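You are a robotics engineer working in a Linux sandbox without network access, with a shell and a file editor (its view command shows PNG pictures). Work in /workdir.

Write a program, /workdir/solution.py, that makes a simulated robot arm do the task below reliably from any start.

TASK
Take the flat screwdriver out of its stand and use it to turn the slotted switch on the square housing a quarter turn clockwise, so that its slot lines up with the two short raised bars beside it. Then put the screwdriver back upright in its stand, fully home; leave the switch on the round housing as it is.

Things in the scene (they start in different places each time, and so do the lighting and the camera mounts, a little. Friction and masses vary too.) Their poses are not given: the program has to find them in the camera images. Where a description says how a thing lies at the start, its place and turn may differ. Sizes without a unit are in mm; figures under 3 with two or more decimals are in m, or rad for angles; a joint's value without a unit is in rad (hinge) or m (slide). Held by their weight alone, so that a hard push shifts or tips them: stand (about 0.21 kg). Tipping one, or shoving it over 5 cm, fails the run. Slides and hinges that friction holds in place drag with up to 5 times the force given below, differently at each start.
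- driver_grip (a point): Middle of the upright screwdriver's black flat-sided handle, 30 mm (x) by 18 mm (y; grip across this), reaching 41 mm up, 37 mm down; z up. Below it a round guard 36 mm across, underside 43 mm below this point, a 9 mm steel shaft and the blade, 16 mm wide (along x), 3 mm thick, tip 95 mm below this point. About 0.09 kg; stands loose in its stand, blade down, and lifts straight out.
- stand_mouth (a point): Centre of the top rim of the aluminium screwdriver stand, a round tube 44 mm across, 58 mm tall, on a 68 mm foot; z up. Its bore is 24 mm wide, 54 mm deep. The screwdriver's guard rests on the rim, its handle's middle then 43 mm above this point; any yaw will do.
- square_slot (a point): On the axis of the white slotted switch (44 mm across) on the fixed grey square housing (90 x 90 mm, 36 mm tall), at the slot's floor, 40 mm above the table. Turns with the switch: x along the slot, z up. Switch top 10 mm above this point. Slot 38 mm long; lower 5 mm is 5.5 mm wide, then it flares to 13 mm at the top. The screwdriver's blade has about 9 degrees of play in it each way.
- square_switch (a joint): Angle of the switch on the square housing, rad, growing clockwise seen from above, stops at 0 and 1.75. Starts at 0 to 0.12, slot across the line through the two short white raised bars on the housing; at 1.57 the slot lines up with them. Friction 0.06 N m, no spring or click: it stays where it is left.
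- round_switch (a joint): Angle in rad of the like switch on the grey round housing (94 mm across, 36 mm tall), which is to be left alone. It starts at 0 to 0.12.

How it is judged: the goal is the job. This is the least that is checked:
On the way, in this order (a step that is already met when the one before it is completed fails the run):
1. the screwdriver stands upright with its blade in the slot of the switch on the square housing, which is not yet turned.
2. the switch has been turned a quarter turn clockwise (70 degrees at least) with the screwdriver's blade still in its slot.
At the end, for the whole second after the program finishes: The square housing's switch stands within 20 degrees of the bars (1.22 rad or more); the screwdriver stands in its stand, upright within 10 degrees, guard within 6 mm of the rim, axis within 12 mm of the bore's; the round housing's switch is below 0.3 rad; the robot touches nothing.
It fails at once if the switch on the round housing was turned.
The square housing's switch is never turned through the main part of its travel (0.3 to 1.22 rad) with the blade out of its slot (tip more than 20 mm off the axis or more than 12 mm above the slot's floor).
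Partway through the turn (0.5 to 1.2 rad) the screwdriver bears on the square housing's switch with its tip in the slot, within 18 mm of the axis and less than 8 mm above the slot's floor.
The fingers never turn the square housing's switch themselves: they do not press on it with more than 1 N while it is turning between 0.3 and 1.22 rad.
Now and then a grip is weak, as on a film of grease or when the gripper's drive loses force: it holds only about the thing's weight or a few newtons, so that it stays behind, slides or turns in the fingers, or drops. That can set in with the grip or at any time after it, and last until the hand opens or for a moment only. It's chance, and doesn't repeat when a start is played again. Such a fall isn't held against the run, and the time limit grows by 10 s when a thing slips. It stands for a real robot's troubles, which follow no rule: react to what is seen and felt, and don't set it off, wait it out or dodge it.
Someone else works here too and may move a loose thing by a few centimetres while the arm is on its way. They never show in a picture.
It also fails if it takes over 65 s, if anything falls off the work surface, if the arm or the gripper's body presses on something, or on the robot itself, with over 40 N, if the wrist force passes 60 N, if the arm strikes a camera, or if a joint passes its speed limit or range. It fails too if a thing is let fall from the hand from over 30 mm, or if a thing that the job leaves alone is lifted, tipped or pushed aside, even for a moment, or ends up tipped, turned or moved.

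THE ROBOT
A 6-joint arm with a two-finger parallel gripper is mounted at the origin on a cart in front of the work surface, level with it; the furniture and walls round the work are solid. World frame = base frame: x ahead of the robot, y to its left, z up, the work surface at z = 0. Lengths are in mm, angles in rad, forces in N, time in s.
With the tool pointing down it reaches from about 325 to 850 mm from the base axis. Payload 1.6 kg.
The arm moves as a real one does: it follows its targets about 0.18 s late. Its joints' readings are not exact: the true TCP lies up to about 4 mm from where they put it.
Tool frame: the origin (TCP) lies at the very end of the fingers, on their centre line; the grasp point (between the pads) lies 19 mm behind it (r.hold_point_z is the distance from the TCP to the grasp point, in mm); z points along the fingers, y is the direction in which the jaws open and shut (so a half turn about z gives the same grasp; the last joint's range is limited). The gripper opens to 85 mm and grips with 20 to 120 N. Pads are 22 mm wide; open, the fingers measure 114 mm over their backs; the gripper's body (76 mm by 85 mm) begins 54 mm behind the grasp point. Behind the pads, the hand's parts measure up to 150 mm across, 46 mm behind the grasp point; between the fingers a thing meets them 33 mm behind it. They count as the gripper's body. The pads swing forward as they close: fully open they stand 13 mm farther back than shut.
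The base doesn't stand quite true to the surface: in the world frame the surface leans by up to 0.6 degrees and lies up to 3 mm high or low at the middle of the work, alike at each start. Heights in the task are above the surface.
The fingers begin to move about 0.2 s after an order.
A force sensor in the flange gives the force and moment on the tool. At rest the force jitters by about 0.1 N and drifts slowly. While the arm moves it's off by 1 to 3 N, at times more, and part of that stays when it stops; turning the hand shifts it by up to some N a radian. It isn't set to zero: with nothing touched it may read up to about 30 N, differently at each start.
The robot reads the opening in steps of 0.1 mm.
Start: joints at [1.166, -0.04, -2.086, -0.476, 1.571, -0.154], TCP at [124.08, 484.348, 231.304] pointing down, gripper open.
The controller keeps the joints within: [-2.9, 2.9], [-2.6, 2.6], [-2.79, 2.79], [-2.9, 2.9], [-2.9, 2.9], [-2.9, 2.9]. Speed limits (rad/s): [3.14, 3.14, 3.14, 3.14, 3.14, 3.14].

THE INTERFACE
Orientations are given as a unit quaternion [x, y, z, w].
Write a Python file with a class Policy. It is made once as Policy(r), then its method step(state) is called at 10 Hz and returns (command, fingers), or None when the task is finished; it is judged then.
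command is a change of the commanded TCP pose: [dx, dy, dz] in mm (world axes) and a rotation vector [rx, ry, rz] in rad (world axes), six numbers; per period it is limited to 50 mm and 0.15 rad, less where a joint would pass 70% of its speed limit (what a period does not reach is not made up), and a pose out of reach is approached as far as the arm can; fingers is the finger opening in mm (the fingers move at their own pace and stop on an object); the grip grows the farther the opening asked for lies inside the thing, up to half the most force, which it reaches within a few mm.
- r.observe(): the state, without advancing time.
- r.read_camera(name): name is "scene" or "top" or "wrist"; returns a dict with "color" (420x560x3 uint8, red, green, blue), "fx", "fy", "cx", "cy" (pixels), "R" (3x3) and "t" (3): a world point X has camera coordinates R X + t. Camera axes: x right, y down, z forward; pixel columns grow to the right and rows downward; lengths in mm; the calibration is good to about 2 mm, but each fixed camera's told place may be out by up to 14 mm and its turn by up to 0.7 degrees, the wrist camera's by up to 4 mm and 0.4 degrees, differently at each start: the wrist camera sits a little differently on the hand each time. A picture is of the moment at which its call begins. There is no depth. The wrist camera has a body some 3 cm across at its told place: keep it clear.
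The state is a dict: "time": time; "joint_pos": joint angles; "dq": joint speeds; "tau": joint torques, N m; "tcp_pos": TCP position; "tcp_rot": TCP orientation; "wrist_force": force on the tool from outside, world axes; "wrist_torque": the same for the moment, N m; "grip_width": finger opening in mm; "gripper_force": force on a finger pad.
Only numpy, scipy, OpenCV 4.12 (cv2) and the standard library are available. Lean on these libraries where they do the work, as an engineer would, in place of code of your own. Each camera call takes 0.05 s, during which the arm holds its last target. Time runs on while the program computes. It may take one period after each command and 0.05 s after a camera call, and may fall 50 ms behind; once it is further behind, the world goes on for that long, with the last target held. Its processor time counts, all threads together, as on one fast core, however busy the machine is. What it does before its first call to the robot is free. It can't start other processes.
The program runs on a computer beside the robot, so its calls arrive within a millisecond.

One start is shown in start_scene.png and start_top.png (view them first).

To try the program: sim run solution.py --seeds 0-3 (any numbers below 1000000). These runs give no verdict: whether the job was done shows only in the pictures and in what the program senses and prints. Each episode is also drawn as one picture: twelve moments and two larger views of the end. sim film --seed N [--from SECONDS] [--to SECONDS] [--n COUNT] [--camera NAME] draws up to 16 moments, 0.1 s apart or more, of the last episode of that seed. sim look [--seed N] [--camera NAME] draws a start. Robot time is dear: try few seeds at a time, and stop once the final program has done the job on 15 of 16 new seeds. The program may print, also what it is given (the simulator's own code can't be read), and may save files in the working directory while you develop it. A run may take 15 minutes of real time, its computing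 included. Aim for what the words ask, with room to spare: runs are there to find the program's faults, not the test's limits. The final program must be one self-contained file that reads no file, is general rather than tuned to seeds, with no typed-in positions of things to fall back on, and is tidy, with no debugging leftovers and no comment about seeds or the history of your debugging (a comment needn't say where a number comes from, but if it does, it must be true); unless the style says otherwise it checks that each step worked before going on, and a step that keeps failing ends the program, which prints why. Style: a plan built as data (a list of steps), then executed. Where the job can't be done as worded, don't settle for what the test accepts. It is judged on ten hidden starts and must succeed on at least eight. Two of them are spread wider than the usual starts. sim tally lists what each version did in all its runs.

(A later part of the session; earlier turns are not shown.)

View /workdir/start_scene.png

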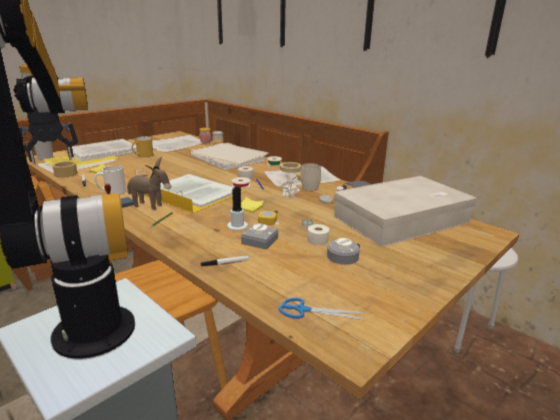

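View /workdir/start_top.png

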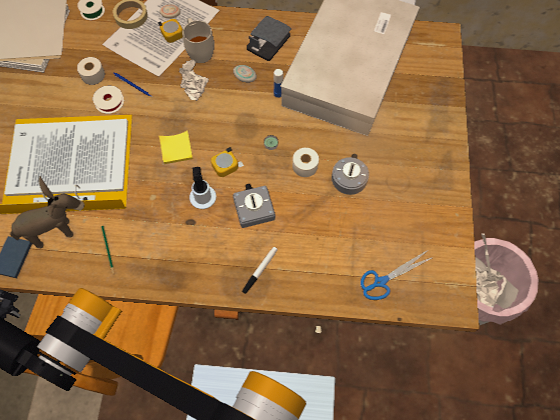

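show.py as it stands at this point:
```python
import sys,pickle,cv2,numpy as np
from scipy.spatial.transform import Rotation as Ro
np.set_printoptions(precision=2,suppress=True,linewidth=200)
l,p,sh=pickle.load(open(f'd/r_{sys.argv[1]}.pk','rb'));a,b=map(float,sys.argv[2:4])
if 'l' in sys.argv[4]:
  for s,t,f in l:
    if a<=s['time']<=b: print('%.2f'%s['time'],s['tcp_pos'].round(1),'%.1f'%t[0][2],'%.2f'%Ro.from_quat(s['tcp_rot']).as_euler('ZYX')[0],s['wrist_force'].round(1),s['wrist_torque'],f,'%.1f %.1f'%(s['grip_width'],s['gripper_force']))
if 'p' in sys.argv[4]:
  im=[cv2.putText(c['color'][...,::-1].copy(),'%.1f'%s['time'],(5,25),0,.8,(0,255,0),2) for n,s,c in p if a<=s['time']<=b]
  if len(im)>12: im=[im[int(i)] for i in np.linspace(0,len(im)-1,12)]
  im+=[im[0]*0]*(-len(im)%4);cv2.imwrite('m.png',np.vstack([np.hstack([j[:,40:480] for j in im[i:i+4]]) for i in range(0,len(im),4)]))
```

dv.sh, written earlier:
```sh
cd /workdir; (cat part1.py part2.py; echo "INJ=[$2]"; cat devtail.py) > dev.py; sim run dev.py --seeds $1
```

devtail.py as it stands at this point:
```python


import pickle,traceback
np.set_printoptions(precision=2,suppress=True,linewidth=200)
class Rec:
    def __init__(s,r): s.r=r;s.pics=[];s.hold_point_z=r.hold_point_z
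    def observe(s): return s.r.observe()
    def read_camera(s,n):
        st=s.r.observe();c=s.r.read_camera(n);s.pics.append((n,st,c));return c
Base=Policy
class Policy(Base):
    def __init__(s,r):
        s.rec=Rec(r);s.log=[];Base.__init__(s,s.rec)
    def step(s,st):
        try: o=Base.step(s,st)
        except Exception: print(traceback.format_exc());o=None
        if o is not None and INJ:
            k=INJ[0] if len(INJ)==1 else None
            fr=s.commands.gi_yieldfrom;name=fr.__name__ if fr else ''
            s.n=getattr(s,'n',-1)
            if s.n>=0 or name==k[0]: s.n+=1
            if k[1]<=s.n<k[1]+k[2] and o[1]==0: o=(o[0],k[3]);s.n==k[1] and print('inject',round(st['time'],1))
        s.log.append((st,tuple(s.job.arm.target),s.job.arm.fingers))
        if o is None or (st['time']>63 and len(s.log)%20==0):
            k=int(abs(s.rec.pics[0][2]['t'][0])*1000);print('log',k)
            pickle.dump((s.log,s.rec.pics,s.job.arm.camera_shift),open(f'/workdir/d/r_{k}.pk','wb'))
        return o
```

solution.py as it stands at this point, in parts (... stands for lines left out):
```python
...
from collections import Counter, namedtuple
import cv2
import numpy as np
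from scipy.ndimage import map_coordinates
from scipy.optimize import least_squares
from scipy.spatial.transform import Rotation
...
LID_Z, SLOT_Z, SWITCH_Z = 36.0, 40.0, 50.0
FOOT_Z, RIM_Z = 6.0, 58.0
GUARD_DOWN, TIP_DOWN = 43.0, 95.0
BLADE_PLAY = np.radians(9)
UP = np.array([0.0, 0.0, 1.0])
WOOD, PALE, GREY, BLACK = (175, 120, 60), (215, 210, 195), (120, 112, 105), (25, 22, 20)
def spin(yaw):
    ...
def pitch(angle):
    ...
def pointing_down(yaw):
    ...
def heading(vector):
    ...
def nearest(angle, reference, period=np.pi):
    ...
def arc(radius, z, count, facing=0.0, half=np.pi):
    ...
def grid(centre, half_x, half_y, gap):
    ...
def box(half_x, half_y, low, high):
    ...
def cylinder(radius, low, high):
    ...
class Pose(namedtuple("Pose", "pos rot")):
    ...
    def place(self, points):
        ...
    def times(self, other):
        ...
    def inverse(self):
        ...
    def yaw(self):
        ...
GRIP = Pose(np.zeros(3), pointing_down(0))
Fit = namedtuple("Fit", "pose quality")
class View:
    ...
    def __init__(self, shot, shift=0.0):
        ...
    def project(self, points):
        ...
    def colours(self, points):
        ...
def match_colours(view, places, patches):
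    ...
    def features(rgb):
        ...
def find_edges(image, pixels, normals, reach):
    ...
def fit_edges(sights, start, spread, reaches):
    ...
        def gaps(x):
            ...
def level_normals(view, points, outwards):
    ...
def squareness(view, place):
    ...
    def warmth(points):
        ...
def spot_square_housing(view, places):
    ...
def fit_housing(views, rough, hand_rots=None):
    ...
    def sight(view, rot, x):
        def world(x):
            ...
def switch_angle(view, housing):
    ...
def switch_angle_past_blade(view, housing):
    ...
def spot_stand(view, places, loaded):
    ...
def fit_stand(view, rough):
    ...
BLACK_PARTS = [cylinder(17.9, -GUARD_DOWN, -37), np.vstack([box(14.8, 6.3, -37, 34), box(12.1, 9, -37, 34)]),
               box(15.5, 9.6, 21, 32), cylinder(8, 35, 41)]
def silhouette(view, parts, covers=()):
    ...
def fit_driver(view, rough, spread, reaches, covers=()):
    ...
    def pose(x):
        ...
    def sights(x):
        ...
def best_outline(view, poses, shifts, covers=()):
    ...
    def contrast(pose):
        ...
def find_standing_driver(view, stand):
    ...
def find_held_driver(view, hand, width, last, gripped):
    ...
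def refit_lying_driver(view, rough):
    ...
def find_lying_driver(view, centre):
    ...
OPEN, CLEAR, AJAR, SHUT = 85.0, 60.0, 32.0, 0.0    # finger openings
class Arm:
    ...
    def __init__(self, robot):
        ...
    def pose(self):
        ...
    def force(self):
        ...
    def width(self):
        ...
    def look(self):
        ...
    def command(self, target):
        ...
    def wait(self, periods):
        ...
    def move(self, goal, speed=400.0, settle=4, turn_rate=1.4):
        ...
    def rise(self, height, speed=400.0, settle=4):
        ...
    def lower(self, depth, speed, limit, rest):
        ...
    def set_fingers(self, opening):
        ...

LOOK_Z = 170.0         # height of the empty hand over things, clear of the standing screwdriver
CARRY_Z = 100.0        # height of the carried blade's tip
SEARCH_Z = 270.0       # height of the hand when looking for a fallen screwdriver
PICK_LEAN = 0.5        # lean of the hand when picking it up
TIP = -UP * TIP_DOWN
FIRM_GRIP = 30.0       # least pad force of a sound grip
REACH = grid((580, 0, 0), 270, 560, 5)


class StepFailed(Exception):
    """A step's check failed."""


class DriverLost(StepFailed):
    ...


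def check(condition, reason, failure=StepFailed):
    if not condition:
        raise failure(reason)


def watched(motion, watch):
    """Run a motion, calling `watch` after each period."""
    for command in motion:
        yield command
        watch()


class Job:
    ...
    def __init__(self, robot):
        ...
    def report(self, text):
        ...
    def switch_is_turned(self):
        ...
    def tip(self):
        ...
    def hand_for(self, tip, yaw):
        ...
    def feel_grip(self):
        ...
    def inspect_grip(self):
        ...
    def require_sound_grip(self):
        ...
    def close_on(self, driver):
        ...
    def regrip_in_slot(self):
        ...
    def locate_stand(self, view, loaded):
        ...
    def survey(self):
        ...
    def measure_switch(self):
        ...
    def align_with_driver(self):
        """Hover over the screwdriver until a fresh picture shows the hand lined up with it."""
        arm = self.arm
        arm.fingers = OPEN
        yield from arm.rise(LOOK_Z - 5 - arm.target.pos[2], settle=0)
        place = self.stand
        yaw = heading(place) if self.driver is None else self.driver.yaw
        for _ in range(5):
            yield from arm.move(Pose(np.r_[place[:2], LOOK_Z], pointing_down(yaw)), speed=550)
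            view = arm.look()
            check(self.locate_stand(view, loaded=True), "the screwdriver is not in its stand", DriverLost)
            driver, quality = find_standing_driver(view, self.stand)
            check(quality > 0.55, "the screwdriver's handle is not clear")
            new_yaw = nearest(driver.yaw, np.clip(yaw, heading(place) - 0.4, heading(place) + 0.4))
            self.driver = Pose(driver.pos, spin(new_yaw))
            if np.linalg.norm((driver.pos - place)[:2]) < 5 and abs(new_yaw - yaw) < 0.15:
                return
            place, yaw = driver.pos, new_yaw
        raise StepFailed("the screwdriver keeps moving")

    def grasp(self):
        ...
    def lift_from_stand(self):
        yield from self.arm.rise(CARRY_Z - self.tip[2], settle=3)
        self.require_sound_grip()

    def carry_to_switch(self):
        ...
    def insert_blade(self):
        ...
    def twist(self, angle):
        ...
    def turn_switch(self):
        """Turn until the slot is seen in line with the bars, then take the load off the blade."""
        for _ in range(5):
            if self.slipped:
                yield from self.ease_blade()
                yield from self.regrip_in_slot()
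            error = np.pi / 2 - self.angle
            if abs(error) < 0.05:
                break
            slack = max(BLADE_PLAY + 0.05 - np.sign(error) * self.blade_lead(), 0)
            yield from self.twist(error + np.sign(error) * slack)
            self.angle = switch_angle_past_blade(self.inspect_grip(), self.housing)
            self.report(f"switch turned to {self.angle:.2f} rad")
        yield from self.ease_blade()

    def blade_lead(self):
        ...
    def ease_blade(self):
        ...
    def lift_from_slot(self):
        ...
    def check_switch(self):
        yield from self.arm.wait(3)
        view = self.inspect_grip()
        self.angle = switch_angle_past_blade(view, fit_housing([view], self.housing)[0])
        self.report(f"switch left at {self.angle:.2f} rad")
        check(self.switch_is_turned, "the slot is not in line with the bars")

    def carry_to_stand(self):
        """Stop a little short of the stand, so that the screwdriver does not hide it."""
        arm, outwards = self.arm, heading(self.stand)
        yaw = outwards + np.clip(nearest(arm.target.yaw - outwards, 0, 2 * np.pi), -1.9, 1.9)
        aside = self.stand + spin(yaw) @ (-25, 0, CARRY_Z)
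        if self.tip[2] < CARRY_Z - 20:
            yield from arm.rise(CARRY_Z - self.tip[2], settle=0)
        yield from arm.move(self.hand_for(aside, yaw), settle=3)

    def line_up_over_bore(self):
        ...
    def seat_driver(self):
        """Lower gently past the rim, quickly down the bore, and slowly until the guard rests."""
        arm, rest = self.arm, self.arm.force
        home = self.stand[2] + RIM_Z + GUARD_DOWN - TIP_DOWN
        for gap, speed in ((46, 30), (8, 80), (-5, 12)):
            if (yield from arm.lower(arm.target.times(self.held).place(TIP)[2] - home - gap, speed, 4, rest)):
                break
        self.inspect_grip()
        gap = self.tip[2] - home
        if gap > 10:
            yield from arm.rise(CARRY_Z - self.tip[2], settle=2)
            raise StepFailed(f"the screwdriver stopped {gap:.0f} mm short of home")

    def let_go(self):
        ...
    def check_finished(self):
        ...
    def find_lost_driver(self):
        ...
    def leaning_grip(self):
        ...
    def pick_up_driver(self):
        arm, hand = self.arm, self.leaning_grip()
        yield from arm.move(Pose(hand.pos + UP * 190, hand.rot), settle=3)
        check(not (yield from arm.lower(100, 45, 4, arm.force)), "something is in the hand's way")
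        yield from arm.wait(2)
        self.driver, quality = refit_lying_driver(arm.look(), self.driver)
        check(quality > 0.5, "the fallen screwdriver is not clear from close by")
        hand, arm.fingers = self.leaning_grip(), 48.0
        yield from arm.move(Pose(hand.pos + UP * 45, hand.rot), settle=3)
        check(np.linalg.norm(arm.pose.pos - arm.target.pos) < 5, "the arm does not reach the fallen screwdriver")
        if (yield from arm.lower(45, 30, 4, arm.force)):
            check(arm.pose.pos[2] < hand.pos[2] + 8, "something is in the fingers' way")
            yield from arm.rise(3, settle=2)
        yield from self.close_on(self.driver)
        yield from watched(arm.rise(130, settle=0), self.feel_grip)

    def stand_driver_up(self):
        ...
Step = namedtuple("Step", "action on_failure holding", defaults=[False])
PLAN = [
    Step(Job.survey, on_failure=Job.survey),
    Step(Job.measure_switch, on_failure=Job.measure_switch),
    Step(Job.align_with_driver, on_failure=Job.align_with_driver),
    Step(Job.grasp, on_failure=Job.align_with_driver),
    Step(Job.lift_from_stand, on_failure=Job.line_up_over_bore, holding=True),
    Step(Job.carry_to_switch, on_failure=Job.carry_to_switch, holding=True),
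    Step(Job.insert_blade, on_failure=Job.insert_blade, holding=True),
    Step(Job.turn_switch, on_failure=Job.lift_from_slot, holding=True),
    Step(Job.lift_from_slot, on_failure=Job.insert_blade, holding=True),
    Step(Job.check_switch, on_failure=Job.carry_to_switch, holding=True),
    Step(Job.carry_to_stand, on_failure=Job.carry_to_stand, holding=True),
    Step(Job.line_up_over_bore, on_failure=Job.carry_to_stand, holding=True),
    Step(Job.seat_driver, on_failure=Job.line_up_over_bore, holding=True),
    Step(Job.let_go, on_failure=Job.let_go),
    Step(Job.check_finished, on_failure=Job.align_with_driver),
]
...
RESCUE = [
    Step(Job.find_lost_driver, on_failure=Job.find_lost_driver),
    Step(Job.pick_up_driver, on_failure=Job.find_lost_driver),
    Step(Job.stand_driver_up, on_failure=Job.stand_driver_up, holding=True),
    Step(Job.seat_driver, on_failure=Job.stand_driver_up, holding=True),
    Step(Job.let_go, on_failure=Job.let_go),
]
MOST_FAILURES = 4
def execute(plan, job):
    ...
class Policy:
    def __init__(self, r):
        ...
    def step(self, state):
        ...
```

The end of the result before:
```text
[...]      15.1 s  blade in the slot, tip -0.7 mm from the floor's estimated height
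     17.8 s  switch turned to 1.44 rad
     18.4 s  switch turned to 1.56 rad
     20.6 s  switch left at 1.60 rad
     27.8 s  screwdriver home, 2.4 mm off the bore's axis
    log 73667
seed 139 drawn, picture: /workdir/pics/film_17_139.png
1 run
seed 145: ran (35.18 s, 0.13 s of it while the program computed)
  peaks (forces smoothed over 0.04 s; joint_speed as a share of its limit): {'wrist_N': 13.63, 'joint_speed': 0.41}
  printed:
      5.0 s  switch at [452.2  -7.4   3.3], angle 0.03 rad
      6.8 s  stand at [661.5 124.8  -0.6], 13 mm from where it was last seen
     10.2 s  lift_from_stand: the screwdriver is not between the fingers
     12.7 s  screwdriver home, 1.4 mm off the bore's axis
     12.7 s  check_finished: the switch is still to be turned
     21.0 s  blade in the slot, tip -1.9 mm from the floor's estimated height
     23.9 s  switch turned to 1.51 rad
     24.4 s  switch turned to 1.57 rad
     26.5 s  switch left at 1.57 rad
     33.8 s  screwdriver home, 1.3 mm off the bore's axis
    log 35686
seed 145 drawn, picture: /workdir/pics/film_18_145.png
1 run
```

```bash
cd /workdir; python3 show.py 35686 9.1 10.5 l; sed -i "s/fr=s.commands.gi_yieldfrom;name=fr.__name__ if fr else ''/name=s.commands.gi_frame.f_locals['step'].action.__name__/" devtail.py;  sh dv.sh 122 "('carry_to_switch',4,2,17.93)"; sh dv.sh 151 "('carry_to_stand',10,4,26)"
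```

```text
9.13 [661.9 125.5 100.8] 100.6 -0.02 [  1.5 -31.2 -18.6] [-0.06  0.16 -0.29] 0.0 60.0 0.0
9.23 [661.8 125.5 100.8] 100.6 -0.02 [  1.8 -31.1 -18.7] [-0.06  0.17 -0.3 ] 0.0 46.9 0.0
9.33 [661.8 125.5 100.8] 100.6 -0.02 [  1.5 -30.8 -18.8] [-0.06  0.17 -0.28] 0.0 31.8 0.0
9.43 [662.  125.4 100.9] 100.6 -0.02 [  0.2 -30.5 -13.2] [-0.11  0.45 -0.29] 0.0 17.3 59.9
9.53 [662.  125.5 100.9] 104.7 -0.02 [  2.1 -31.4 -17. ] [-0.06  0.16 -0.29] 0.0 17.3 60.0
9.68 [662.  125.4 100.9] 115.4 -0.02 [  2.  -31.6 -18.2] [-0.05  0.12 -0.29] 0.0 17.7 31.6
9.78 [660.6 125.4 100.7] 130.5 -0.02 [  1.5 -31.2 -20. ] [-0.05  0.14 -0.29] 0.0 18.0 2.1
9.88 [660.  125.4 106.9] 147.8 -0.02 [  1.8 -31.6 -20.2] [-0.07  0.17 -0.29] 0.0 18.0 1.5
9.98 [661.  125.4 120. ] 165.1 -0.02 [  1.4 -31.2 -19.3] [-0.07  0.16 -0.29] 0.0 18.0 1.0
10.08 [661.4 125.7 135.5] 180.3 -0.02 [  1.2 -31.6 -19.5] [-0.06  0.16 -0.28] 0.0 17.9 1.6
10.18 [661.6 125.8 152. ] 180.3 -0.02 [  1.4 -31.1 -19.6] [-0.07  0.17 -0.29] 85.0 3.6 0.0
10.28 [662.  125.8 167.4] 180.3 -0.02 [  2.2 -31.  -18.7] [-0.06  0.18 -0.29] 85.0 0.0 0.0
10.38 [662.  125.8 175.6] 180.3 -0.02 [  1.3 -30.9 -18.9] [-0.07  0.18 -0.29] 85.0 0.0 0.0
10.48 [661.6 125.8 178.1] 180.3 -0.02 [  1.1 -31.3 -19.2] [-0.07  0.17 -0.28] 85.0 13.3 0.0
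seed 122: ran (30.17 s, 0.12 s of it while the program computed)
  peaks (forces smoothed over 0.04 s; joint_speed as a share of its limit): {'wrist_N': 10.02, 'joint_speed': 0.41}
  printed:
      4.9 s  switch at [526.4  80.1  -3.2], angle 0.07 rad
      6.5 s  stand at [657.1 163.   -5.5], 19 mm from where it was last seen
    inject 11.2
     14.7 s  blade in the slot, tip -0.8 mm from the floor's estimated height
     15.0 s  gripping afresh in the slot
     19.0 s  switch turned to 1.45 rad
     19.6 s  switch turned to 1.57 rad
     21.8 s  switch left at 1.60 rad
     28.8 s  screwdriver home, 1.7 mm off the bore's axis
    log 24151
seed 122 drawn, picture: /workdir/pics/film_19_122.png
1 run
seed 151: stopped at 65.00 s: out of time (65.0 s, 1.22 s of it while the program computed)
  peaks (forces smoothed over 0.04 s; joint_speed as a share of its limit): {'wrist_N': 30.2, 'joint_speed': 0.47}
  printed:
      5.6 s  switch at [ 570.2 -322.5    3.8], angle 0.12 rad
      7.9 s  stand at [436.4 163.4  -1.2], 9 mm from where it was last seen
     16.6 s  blade in the slot, tip -1.6 mm from the floor's estimated height
     19.4 s  switch turned to 1.52 rad
     21.5 s  switch left at 1.50 rad
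    inject 22.6
     23.4 s  carry_to_stand: the screwdriver is not between the fingers
     27.6 s  the screwdriver lies at [486. 145.   9.]
     34.2 s  pick_up_driver: something is in the fingers' way
     38.1 s  stand at [429.3 164.9  -1. ], 7 mm from where it was last seen
     39.4 s  the screwdriver lies at [482. 144.  10.]
     46.2 s  pick_up_driver: something is in the fingers' way
     50.1 s  stand at [416.5 172.2  -1. ], 15 mm from where it was last seen
     51.4 s  the screwdriver lies at [482. 144.  10.]
     59.1 s  pick_up_driver: something is in the fingers' way
     63.2 s  stand at [401.8 174.6  -1.2], 15 mm from where it was last seen
    log 36224
     64.5 s  the screwdriver lies at [482. 144.   9.]
seed 151 drawn, picture: /workdir/pics/film_20_151.png
1 run
```

```bash
cd /workdir; python3 show.py 36224 23 46 p; python3 show.py 36224 32.2 34.6 l
```

View /workdir/m.png

```text
32.27 [486.  144.6 118.5] 106.2 -1.41 [-0.4 -5.4  0.4] [0.48 0.05 0.01] 85.0 85.0 0.0
32.37 [486.  144.6 114. ] 101.7 -1.41 [-0.8 -5.2  0.5] [0.48 0.03 0.01] 85.0 85.0 0.0
32.47 [486.  144.6 109.5] 100.7 -1.41 [-0.2 -5.4  0.6] [0.49 0.03 0.02] 85.0 85.0 0.0
32.57 [485.9 144.6 105.2] 100.7 -1.41 [-0.9 -5.6 -0.3] [0.5  0.02 0.01] 85.0 85.0 0.0
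32.67 [485.8 144.6 102.5] 100.7 -1.41 [-0.4 -5.3  0. ] [0.47 0.03 0.01] 85.0 85.0 0.0
32.77 [485.9 144.6 101.5] 100.7 -1.41 [-0.7 -5.2  0.1] [0.49 0.03 0.01] 85.0 85.0 0.0
32.87 [486.  144.6 101.1] 100.7 -1.41 [-1.1 -5.4  0.4] [0.48 0.03 0.01] 85.0 85.0 0.0
32.97 [486.  144.6 101. ] 97.4 -1.41 [-1.  -5.2  0.1] [0.48 0.02 0.01] 48.0 85.0 0.0
33.12 [486.1 144.6 100.8] 89.1 -1.41 [-0.7 -5.4  0.3] [0.47 0.02 0.01] 48.0 85.0 0.0
33.22 [486.1 144.7  98.8] 78.3 -1.41 [-0.5 -5.6  0.2] [0.49 0.03 0.01] 48.0 85.0 0.0
33.32 [486.1 144.7  93.3] 67.5 -1.41 [-0.7 -5.3  0.9] [0.46 0.03 0.02] 48.0 72.8 0.0
33.42 [485.9 144.6  84.7] 59.2 -1.41 [-1.  -5.5  0.1] [0.48 0.04 0.  ] 48.0 58.6 0.0
33.52 [485.6 144.5  74.7] 55.9 -1.40 [-1.2 -5.5  0.6] [0.49 0.02 0.01] 48.0 48.1 0.0
33.62 [485.4 144.3  65.7] 55.9 -1.40 [-1.1 -5.2  0.5] [ 0.48  0.03 -0.  ] 48.0 48.0 0.0
33.72 [485.2 144.3  59.9] 55.9 -1.40 [-1.  -4.8 -0.4] [ 0.49  0.03 -0.  ] 48.0 48.0 0.0
33.82 [485.3 144.3  57.4] 55.9 -1.40 [-0.8 -5.1 -0.1] [0.5  0.03 0.01] 48.0 48.0 0.0
33.92 [485.5 144.3  56.6] 52.9 -1.40 [-0.7 -5.5  0.4] [0.46 0.07 0.  ] 48.0 48.0 0.1
34.02 [485.7 144.4  56.3] 49.9 -1.40 [-1.3 -5.5  1.4] [ 0.39  0.11 -0.02] 48.0 48.0 0.4
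34.12 [485.9 144.4  55. ] 55.0 -1.40 [-2.5 -5.2  5.2] [ 0.1   0.34 -0.11] 48.0 48.0 2.3
34.22 [486.4 144.5  54.1] 55.0 -1.40 [-3.1 -5.8 10.2] [-0.47  0.55 -0.16] 85.0 48.0 5.0
34.32 [486.4 144.5  54.4] 55.0 -1.40 [-2.7 -5.2  8.1] [-0.2   0.45 -0.15] 85.0 48.0 4.0
34.42 [486.2 144.5  54.9] 55.0 -1.40 [-1.6 -5.4  6.8] [-0.13  0.23 -0.04] 85.0 48.0 3.4
34.52 [485.7 144.   54.2] 55.0 -1.40 [ 0.5 -6.3  0.5] [ 0.37 -0.02  0.05] 85.0 61.1 0.3
```

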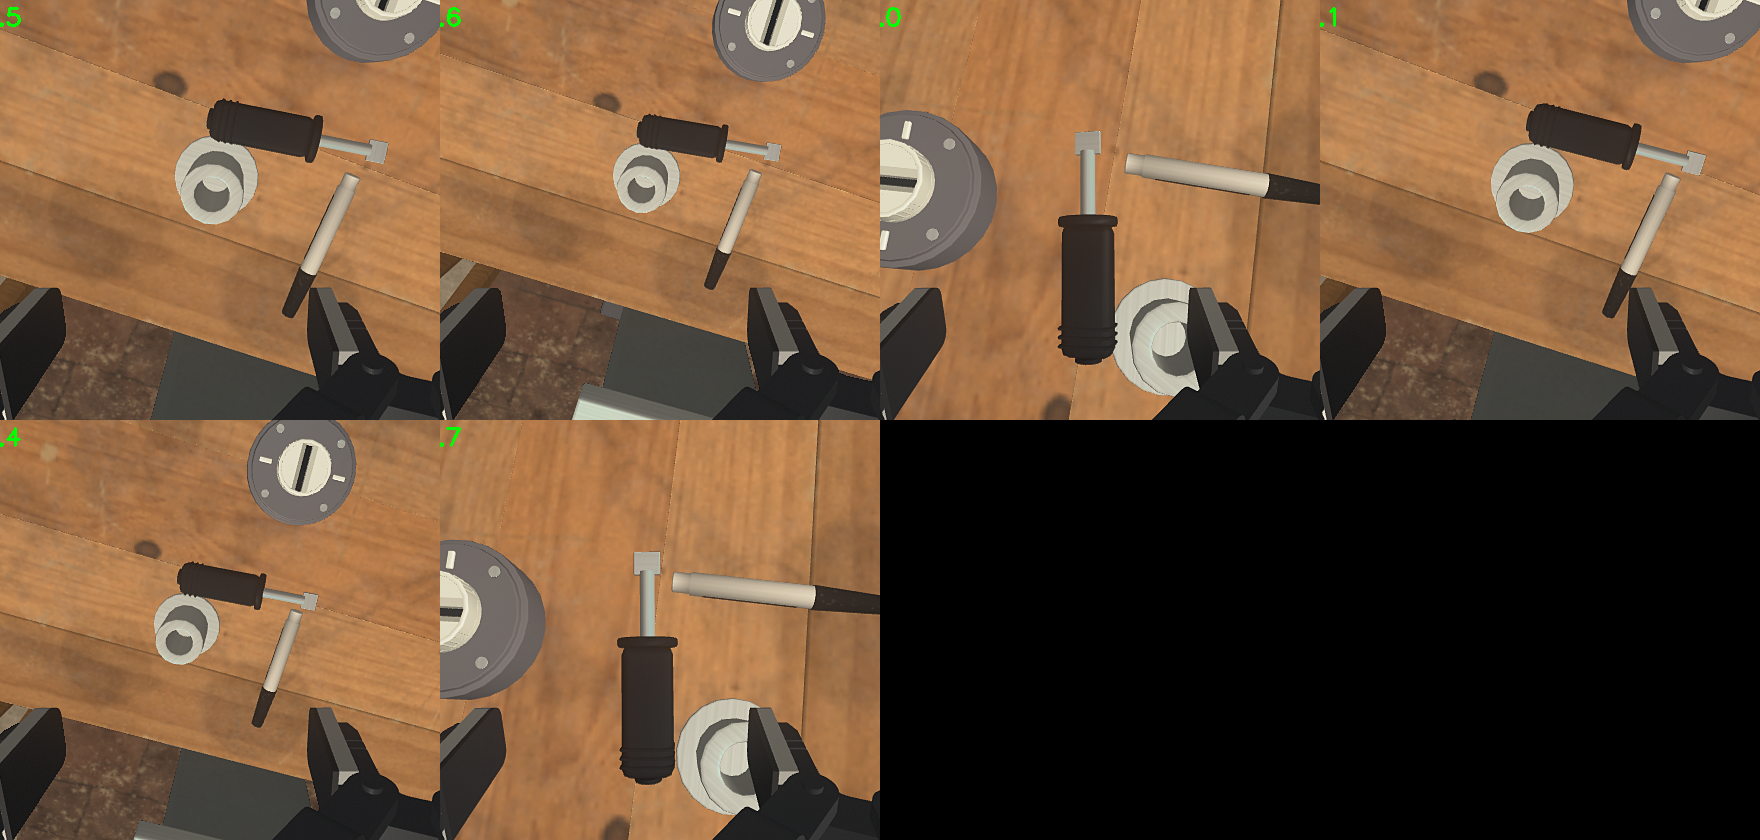

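```bash
cd /workdir; python3 - <<'E'
s=open('part2.py').read()
def rep(a,b):
    global s
    assert s.count(a)==1,a
    s=s.replace(a,b)
rep('''            check(arm.pose.pos[2] < hand.pos[2] + 8, "something is in the fingers' way")
            yield from arm.rise(3, settle=2)
''','''            on_table = arm.pose.pos[2] < hand.pos[2] + 8
            yield from arm.rise(3 if on_table else 60, settle=2)
            check(on_table, "something is in the fingers' way")
''')
rep('''        yield from self.arm.rise(CARRY_Z - self.tip[2], settle=3)
        self.require''','''        yield from watched(self.arm.rise(CARRY_Z - self.tip[2], settle=3),
                           lambda: check(not self.slipped, "the grip has weakened"))
        self.require''')
rep('''        for _ in range(5):
            check(self.locate_stand(self.inspect_grip(), loaded=False), "the empty stand is not in sight")
''','''        yield from self.arm.wait(3)
        for _ in range(5):
            view = self.inspect_grip()
            offset = self.tip - self.stand
            if offset[2] < RIM_Z and np.linalg.norm(offset[:2]) < 12:    # the blade is in the bore already
                return
            check(self.locate_stand(view, loaded=False), "the empty stand is not in sight")
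''')
rep("self.hand_for(aside, yaw), settle=3)","self.hand_for(aside, yaw), settle=0)")
rep("(8, 80), (-5, 12)","(8, 30 if self.slipped else 80), (-5, 12)")
rep("def watched(motion, watch):","def watched(motion, watch):")
rep("REACH = grid((580, 0, 0), 270, 560, 5)","REACH = grid((580, 0, 0), 270, 560, 5)    # the part of the table that is searched")
open('part2.py','w').write(s)
E
cat part1.py part2.py > solution.py; sh dv.sh 139 "('lift_from_stand',0,2,18.02)"; sim run solution.py --seeds 5000-5005
```

```text
seed 139: ran (36.23 s, 0.13 s of it while the program computed)
  peaks (forces smoothed over 0.04 s; joint_speed as a share of its limit): {'wrist_N': 11.79, 'joint_speed': 0.44}
  printed:
      4.7 s  switch at [416.2 133.9   0.5], angle 0.12 rad
      6.5 s  stand at [547.  311.7  -2.6], 14 mm from where it was last seen
    inject 9.7
     10.1 s  lift_from_stand: the grip has weakened
     10.4 s  the screwdriver moved 23 mm in the fingers
     14.0 s  screwdriver home, 3.4 mm off the bore's axis
     14.0 s  check_finished: the switch is still to be turned
     22.0 s  blade in the slot, tip -0.8 mm from the floor's estimated height
     24.8 s  switch turned to 1.43 rad
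     25.4 s  switch turned to 1.58 rad
     27.7 s  switch left at 1.62 rad
     34.9 s  screwdriver home, 2.4 mm off the bore's axis
    log 73667
seed 139 drawn, picture: /workdir/pics/film_21_139.png
1 run
seed 5000: ran (32.85 s, 0.15 s of it while the program computed)
  peaks (forces smoothed over 0.04 s; joint_speed as a share of its limit): {'wrist_N': 10.44, 'joint_speed': 0.44}
  printed:
      5.5 s  switch at [ 667.8 -190.7   -2.7], angle 0.10 rad
      7.6 s  stand at [419.8 250.1  -6.5], 15 mm from where it was last seen
     17.9 s  blade in the slot, tip -0.2 mm from the floor's estimated height
     20.7 s  switch turned to 1.49 rad
     21.2 s  switch turned to 1.57 rad
     23.5 s  switch left at 1.62 rad
     31.5 s  screwdriver home, 1.3 mm off the bore's axis
seed 5001: ran (37.05 s, 0.15 s of it while the program computed)
  peaks (forces smoothed over 0.04 s; joint_speed as a share of its limit): {'wrist_N': 9.31, 'joint_speed': 0.41}
  printed:
      5.2 s  switch at [ 569.1 -124.    -1.5], angle 0.01 rad
      7.3 s  stand at [542.8 280.3  -6. ], 6 mm from where it was last seen
     10.4 s  lift_from_stand: the grip has weakened
     10.7 s  the screwdriver moved 16 mm in the fingers
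     13.6 s  screwdriver home, 0.8 mm off the bore's axis
     13.6 s  check_finished: the switch is still to be turned
     22.1 s  blade in the slot, tip -1.4 mm from the floor's estimated height
     25.0 s  switch turned to 1.48 rad
     25.6 s  switch turned to 1.57 rad
     27.8 s  switch left at 1.58 rad
     35.7 s  screwdriver home, 1.6 mm off the bore's axis
seed 5002: ran (29.45 s, 0.15 s of it while the program computed)
  peaks (forces smoothed over 0.04 s; joint_speed as a share of its limit): {'wrist_N': 11.5, 'joint_speed': 0.41}
  printed:
      5.0 s  switch at [458.8  52.   -2.9], angle 0.04 rad
      6.6 s  stand at [483.3 222.9  -5.9], 25 mm from where it was last seen
     15.2 s  blade in the slot, tip -1.0 mm from the floor's estimated height
     18.0 s  switch turned to 1.43 rad
     18.6 s  switch turned to 1.57 rad
     20.9 s  switch left at 1.51 rad
     28.1 s  screwdriver home, 1.8 mm off the bore's axis
seed 5003: ran (30.07 s, 0.17 s of it while the program computed)
  peaks (forces smoothed over 0.04 s; joint_speed as a share of its limit): {'wrist_N': 11.03, 'joint_speed': 0.44}
  printed:
      5.2 s  switch at [ 5.998e+02 -3.100e+01 -1.000e-01], angle 0.02 rad
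      7.0 s  stand at [529.  222.1  -2.3], 13 mm from where it was last seen
     15.8 s  blade in the slot, tip +0.2 mm from the floor's estimated height
     18.7 s  switch turned to 1.50 rad
     19.3 s  switch turned to 1.58 rad
     21.4 s  switch left at 1.60 rad
     28.7 s  screwdriver home, 1.8 mm off the bore's axis
seed 5004: ran (40.79 s, 0.14 s of it while the program computed)
  peaks (forces smoothed over 0.04 s; joint_speed as a share of its limit): {'wrist_N': 11.78, 'joint_speed': 0.44}
  printed:
      5.5 s  switch at [ 613.6 -296.2    3.5], angle 0.03 rad
      7.9 s  stand at [461.7 244.8  -1.4], 7 mm from where it was last seen
     11.8 s  lift_from_stand: the grip has weakened
     12.1 s  the screwdriver moved 4 mm in the fingers
     17.0 s  screwdriver home, 4.3 mm off the bore's axis
     17.0 s  check_finished: the switch is still to be turned
     26.0 s  blade in the slot, tip -1.1 mm from the floor's estimated height
     28.9 s  switch turned to 1.59 rad
     31.0 s  switch left at 1.52 rad
     39.4 s  screwdriver home, 1.5 mm off the bore's axis
seed 5005: ran (30.64 s, 0.14 s of it while the program computed)
  peaks (forces smoothed over 0.04 s; joint_speed as a share of its limit): {'wrist_N': 12.11, 'joint_speed': 0.41}
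  printed:
      5.2 s  switch at [ 551.1 -124.7    1.2], angle 0.11 rad
      7.4 s  stand at [572.7 312.4  -3.3], 11 mm from where it was last seen
     16.0 s  blade in the slot, tip -0.5 mm from the floor's estimated height
     18.8 s  switch turned to 1.52 rad
     19.2 s  switch turned to 1.57 rad
     21.4 s  switch left at 1.56 rad
     29.3 s  screwdriver home, 1.7 mm off the bore's axis
seed 5000 drawn, picture: /workdir/pics/film_27_5000.png
seed 5001 drawn, picture: /workdir/pics/film_27_5001.png
seed 5002 drawn, picture: /workdir/pics/film_27_5002.png
seed 5003 drawn, picture: /workdir/pics/film_27_5003.png
seed 5004 drawn, picture: /workdir/pics/film_27_5004.png
seed 5005 drawn, picture: /workdir/pics/film_27_5005.png
6 run
```

```bash
cd /workdir; sim run solution.py --seeds 5006-5010; sim run solution.py --seeds 5011-5015
```

```text
seed 5006: ran (30.15 s, 0.15 s of it while the program computed)
  peaks (forces smoothed over 0.04 s; joint_speed as a share of its limit): {'wrist_N': 10.52, 'joint_speed': 0.41}
  printed:
      5.2 s  switch at [ 6.174e+02 -7.110e+01 -4.000e-01], angle 0.08 rad
      7.2 s  stand at [445.5 219.2  -4.1], 6 mm from where it was last seen
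     15.6 s  blade in the slot, tip -2.2 mm from the floor's estimated height
     18.4 s  switch turned to 1.48 rad
     18.9 s  switch turned to 1.57 rad
     21.2 s  switch left at 1.58 rad
     28.8 s  screwdriver home, 1.8 mm off the bore's axis
seed 5007: ran (31.23 s, 0.08 s of it while the program computed)
  peaks (forces smoothed over 0.04 s; joint_speed as a share of its limit): {'wrist_N': 11.38, 'joint_speed': 0.41}
  printed:
      5.6 s  switch at [ 554.9 -294.1    0.8], angle -0.00 rad
      7.8 s  stand at [518.6 172.4  -3.2], 8 mm from where it was last seen
     16.8 s  blade in the slot, tip -1.0 mm from the floor's estimated height
     19.7 s  switch turned to 1.55 rad
     21.9 s  switch left at 1.53 rad
     29.9 s  screwdriver home, 1.3 mm off the bore's axis
seed 5008: ran (29.73 s, 0.13 s of it while the program computed)
  peaks (forces smoothed over 0.04 s; joint_speed as a share of its limit): {'wrist_N': 10.73, 'joint_speed': 0.41}
  printed:
      5.0 s  switch at [642.7 101.5  -1.6], angle 0.05 rad
      6.9 s  stand at [475.5 331.1  -3.9], 21 mm from where it was last seen
     15.3 s  blade in the slot, tip +0.3 mm from the floor's estimated height
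     18.2 s  switch turned to 1.49 rad
     18.7 s  switch turned to 1.57 rad
     21.0 s  switch left at 1.61 rad
     28.4 s  screwdriver home, 2.1 mm off the bore's axis
seed 5009: ran (32.04 s, 0.14 s of it while the program computed)
  peaks (forces smoothed over 0.04 s; joint_speed as a share of its limit): {'wrist_N': 10.64, 'joint_speed': 0.44}
  printed:
      5.4 s  switch at [ 5.916e+02 -2.030e+02  3.000e-01], angle 0.04 rad
      7.7 s  stand at [587.9 320.2  -5.3], 17 mm from where it was last seen
     16.9 s  blade in the slot, tip -0.3 mm from the floor's estimated height
     19.8 s  switch turned to 1.45 rad
     20.3 s  switch turned to 1.57 rad
     22.6 s  switch left at 1.58 rad
     30.7 s  screwdriver home, 2.2 mm off the bore's axis
seed 5010: ran (39.83 s, 0.12 s of it while the program computed)
  peaks (forces smoothed over 0.04 s; joint_speed as a share of its limit): {'wrist_N': 11.89, 'joint_speed': 0.43}
  printed:
      5.3 s  measure_switch: the square housing's switch and screws are not clear
      9.8 s  measure_switch: the square housing's switch and screws are not clear
     14.3 s  switch at [ 504.2 -177.4    2.8], angle -0.00 rad
     16.4 s  stand at [486.9 158.1  -1.4], 8 mm from where it was last seen
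     25.1 s  blade in the slot, tip -2.1 mm from the floor's estimated height
     28.1 s  switch turned to 1.47 rad
     28.6 s  switch turned to 1.56 rad
     30.9 s  switch left at 1.51 rad
     38.5 s  screwdriver home, 1.7 mm off the bore's axis
seed 5006 drawn, picture: /workdir/pics/film_32_5006.png
seed 5007 drawn, picture: /workdir/pics/film_32_5007.png
seed 5008 drawn, picture: /workdir/pics/film_32_5008.png
seed 5009 drawn, picture: /workdir/pics/film_32_5009.png
seed 5010 drawn, picture: /workdir/pics/film_32_5010.png
5 run
seed 5011: ran (38.09 s, 0.14 s of it while the program computed)
  peaks (forces smoothed over 0.04 s; joint_speed as a share of its limit): {'wrist_N': 11.29, 'joint_speed': 0.41}
  printed:
      5.2 s  switch at [ 5.633e+02 -7.360e+01 -2.000e-01], angle 0.10 rad
     10.0 s  lift_from_stand: the grip has weakened
     10.3 s  the screwdriver moved 3 mm in the fingers
     15.1 s  screwdriver home, 1.8 mm off the bore's axis
     15.1 s  check_finished: the switch is still to be turned
     23.5 s  blade in the slot, tip -0.5 mm from the floor's estimated height
     26.2 s  switch turned to 1.47 rad
     26.8 s  switch turned to 1.58 rad
     29.0 s  switch left at 1.59 rad
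     36.7 s  screwdriver home, 2.0 mm off the bore's axis
seed 5012: ran (28.63 s, 0.13 s of it while the program computed)
  peaks (forces smoothed over 0.04 s; joint_speed as a share of its limit): {'wrist_N': 11.18, 'joint_speed': 0.41}
  printed:
      5.0 s  switch at [592.4 106.3  -4.3], angle 0.04 rad
      6.6 s  stand at [514.2 222.5  -6.4], 8 mm from where it was last seen
     14.5 s  blade in the slot, tip -1.6 mm from the floor's estimated height
     17.4 s  switch turned to 1.47 rad
     17.9 s  switch turned to 1.57 rad
     20.2 s  switch left at 1.59 rad
     27.3 s  screwdriver home, 1.9 mm off the bore's axis
seed 5013: ran (30.05 s, 0.15 s of it while the program computed)
  peaks (forces smoothed over 0.04 s; joint_speed as a share of its limit): {'wrist_N': 10.52, 'joint_speed': 0.44}
  printed:
      5.0 s  switch at [647.9  92.7  -0. ], angle 0.11 rad
      6.9 s  stand at [434.5 290.   -2.5], 25 mm from where it was last seen
     15.8 s  blade in the slot, tip -0.9 mm from the floor's estimated height
     18.5 s  switch turned to 1.47 rad
     19.1 s  switch turned to 1.57 rad
     21.3 s  switch left at 1.58 rad
     28.7 s  screwdriver home, 1.7 mm off the bore's axis
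seed 5014: ran (28.94 s, 0.14 s of it while the program computed)
  peaks (forces smoothed over 0.04 s; joint_speed as a share of its limit): {'wrist_N': 10.47, 'joint_speed': 0.44}
  printed:
      4.9 s  switch at [461.3 -21.3   1.2], angle 0.01 rad
      6.8 s  stand at [585.5 242.4  -1.6], 12 mm from where it was last seen
     14.7 s  blade in the slot, tip +0.4 mm from the floor's estimated height
     17.7 s  switch turned to 1.52 rad
     18.1 s  switch turned to 1.58 rad
     20.3 s  switch left at 1.60 rad
     27.6 s  screwdriver home, 2.4 mm off the bore's axis
seed 5015: ran (32.17 s, 0.07 s of it while the program computed)
  peaks (forces smoothed over 0.04 s; joint_speed as a share of its limit): {'wrist_N': 10.99, 'joint_speed': 0.43}
  printed:
      5.2 s  switch at [ 517.7 -161.7    4.7], angle 0.05 rad
      7.3 s  stand at [482.9 244.3   0. ], 12 mm from where it was last seen
     17.4 s  blade in the slot, tip -0.5 mm from the floor's estimated height
     20.2 s  switch turned to 1.46 rad
     20.8 s  switch turned to 1.56 rad
     23.0 s  switch left at 1.59 rad
     30.8 s  screwdriver home, 1.4 mm off the bore's axis
seed 5011 drawn, picture: /workdir/pics/film_37_5011.png
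seed 5012 drawn, picture: /workdir/pics/film_37_5012.png
seed 5013 drawn, picture: /workdir/pics/film_37_5013.png
seed 5014 drawn, picture: /workdir/pics/film_37_5014.png
seed 5015 drawn, picture: /workdir/pics/film_37_5015.png
5 run
```

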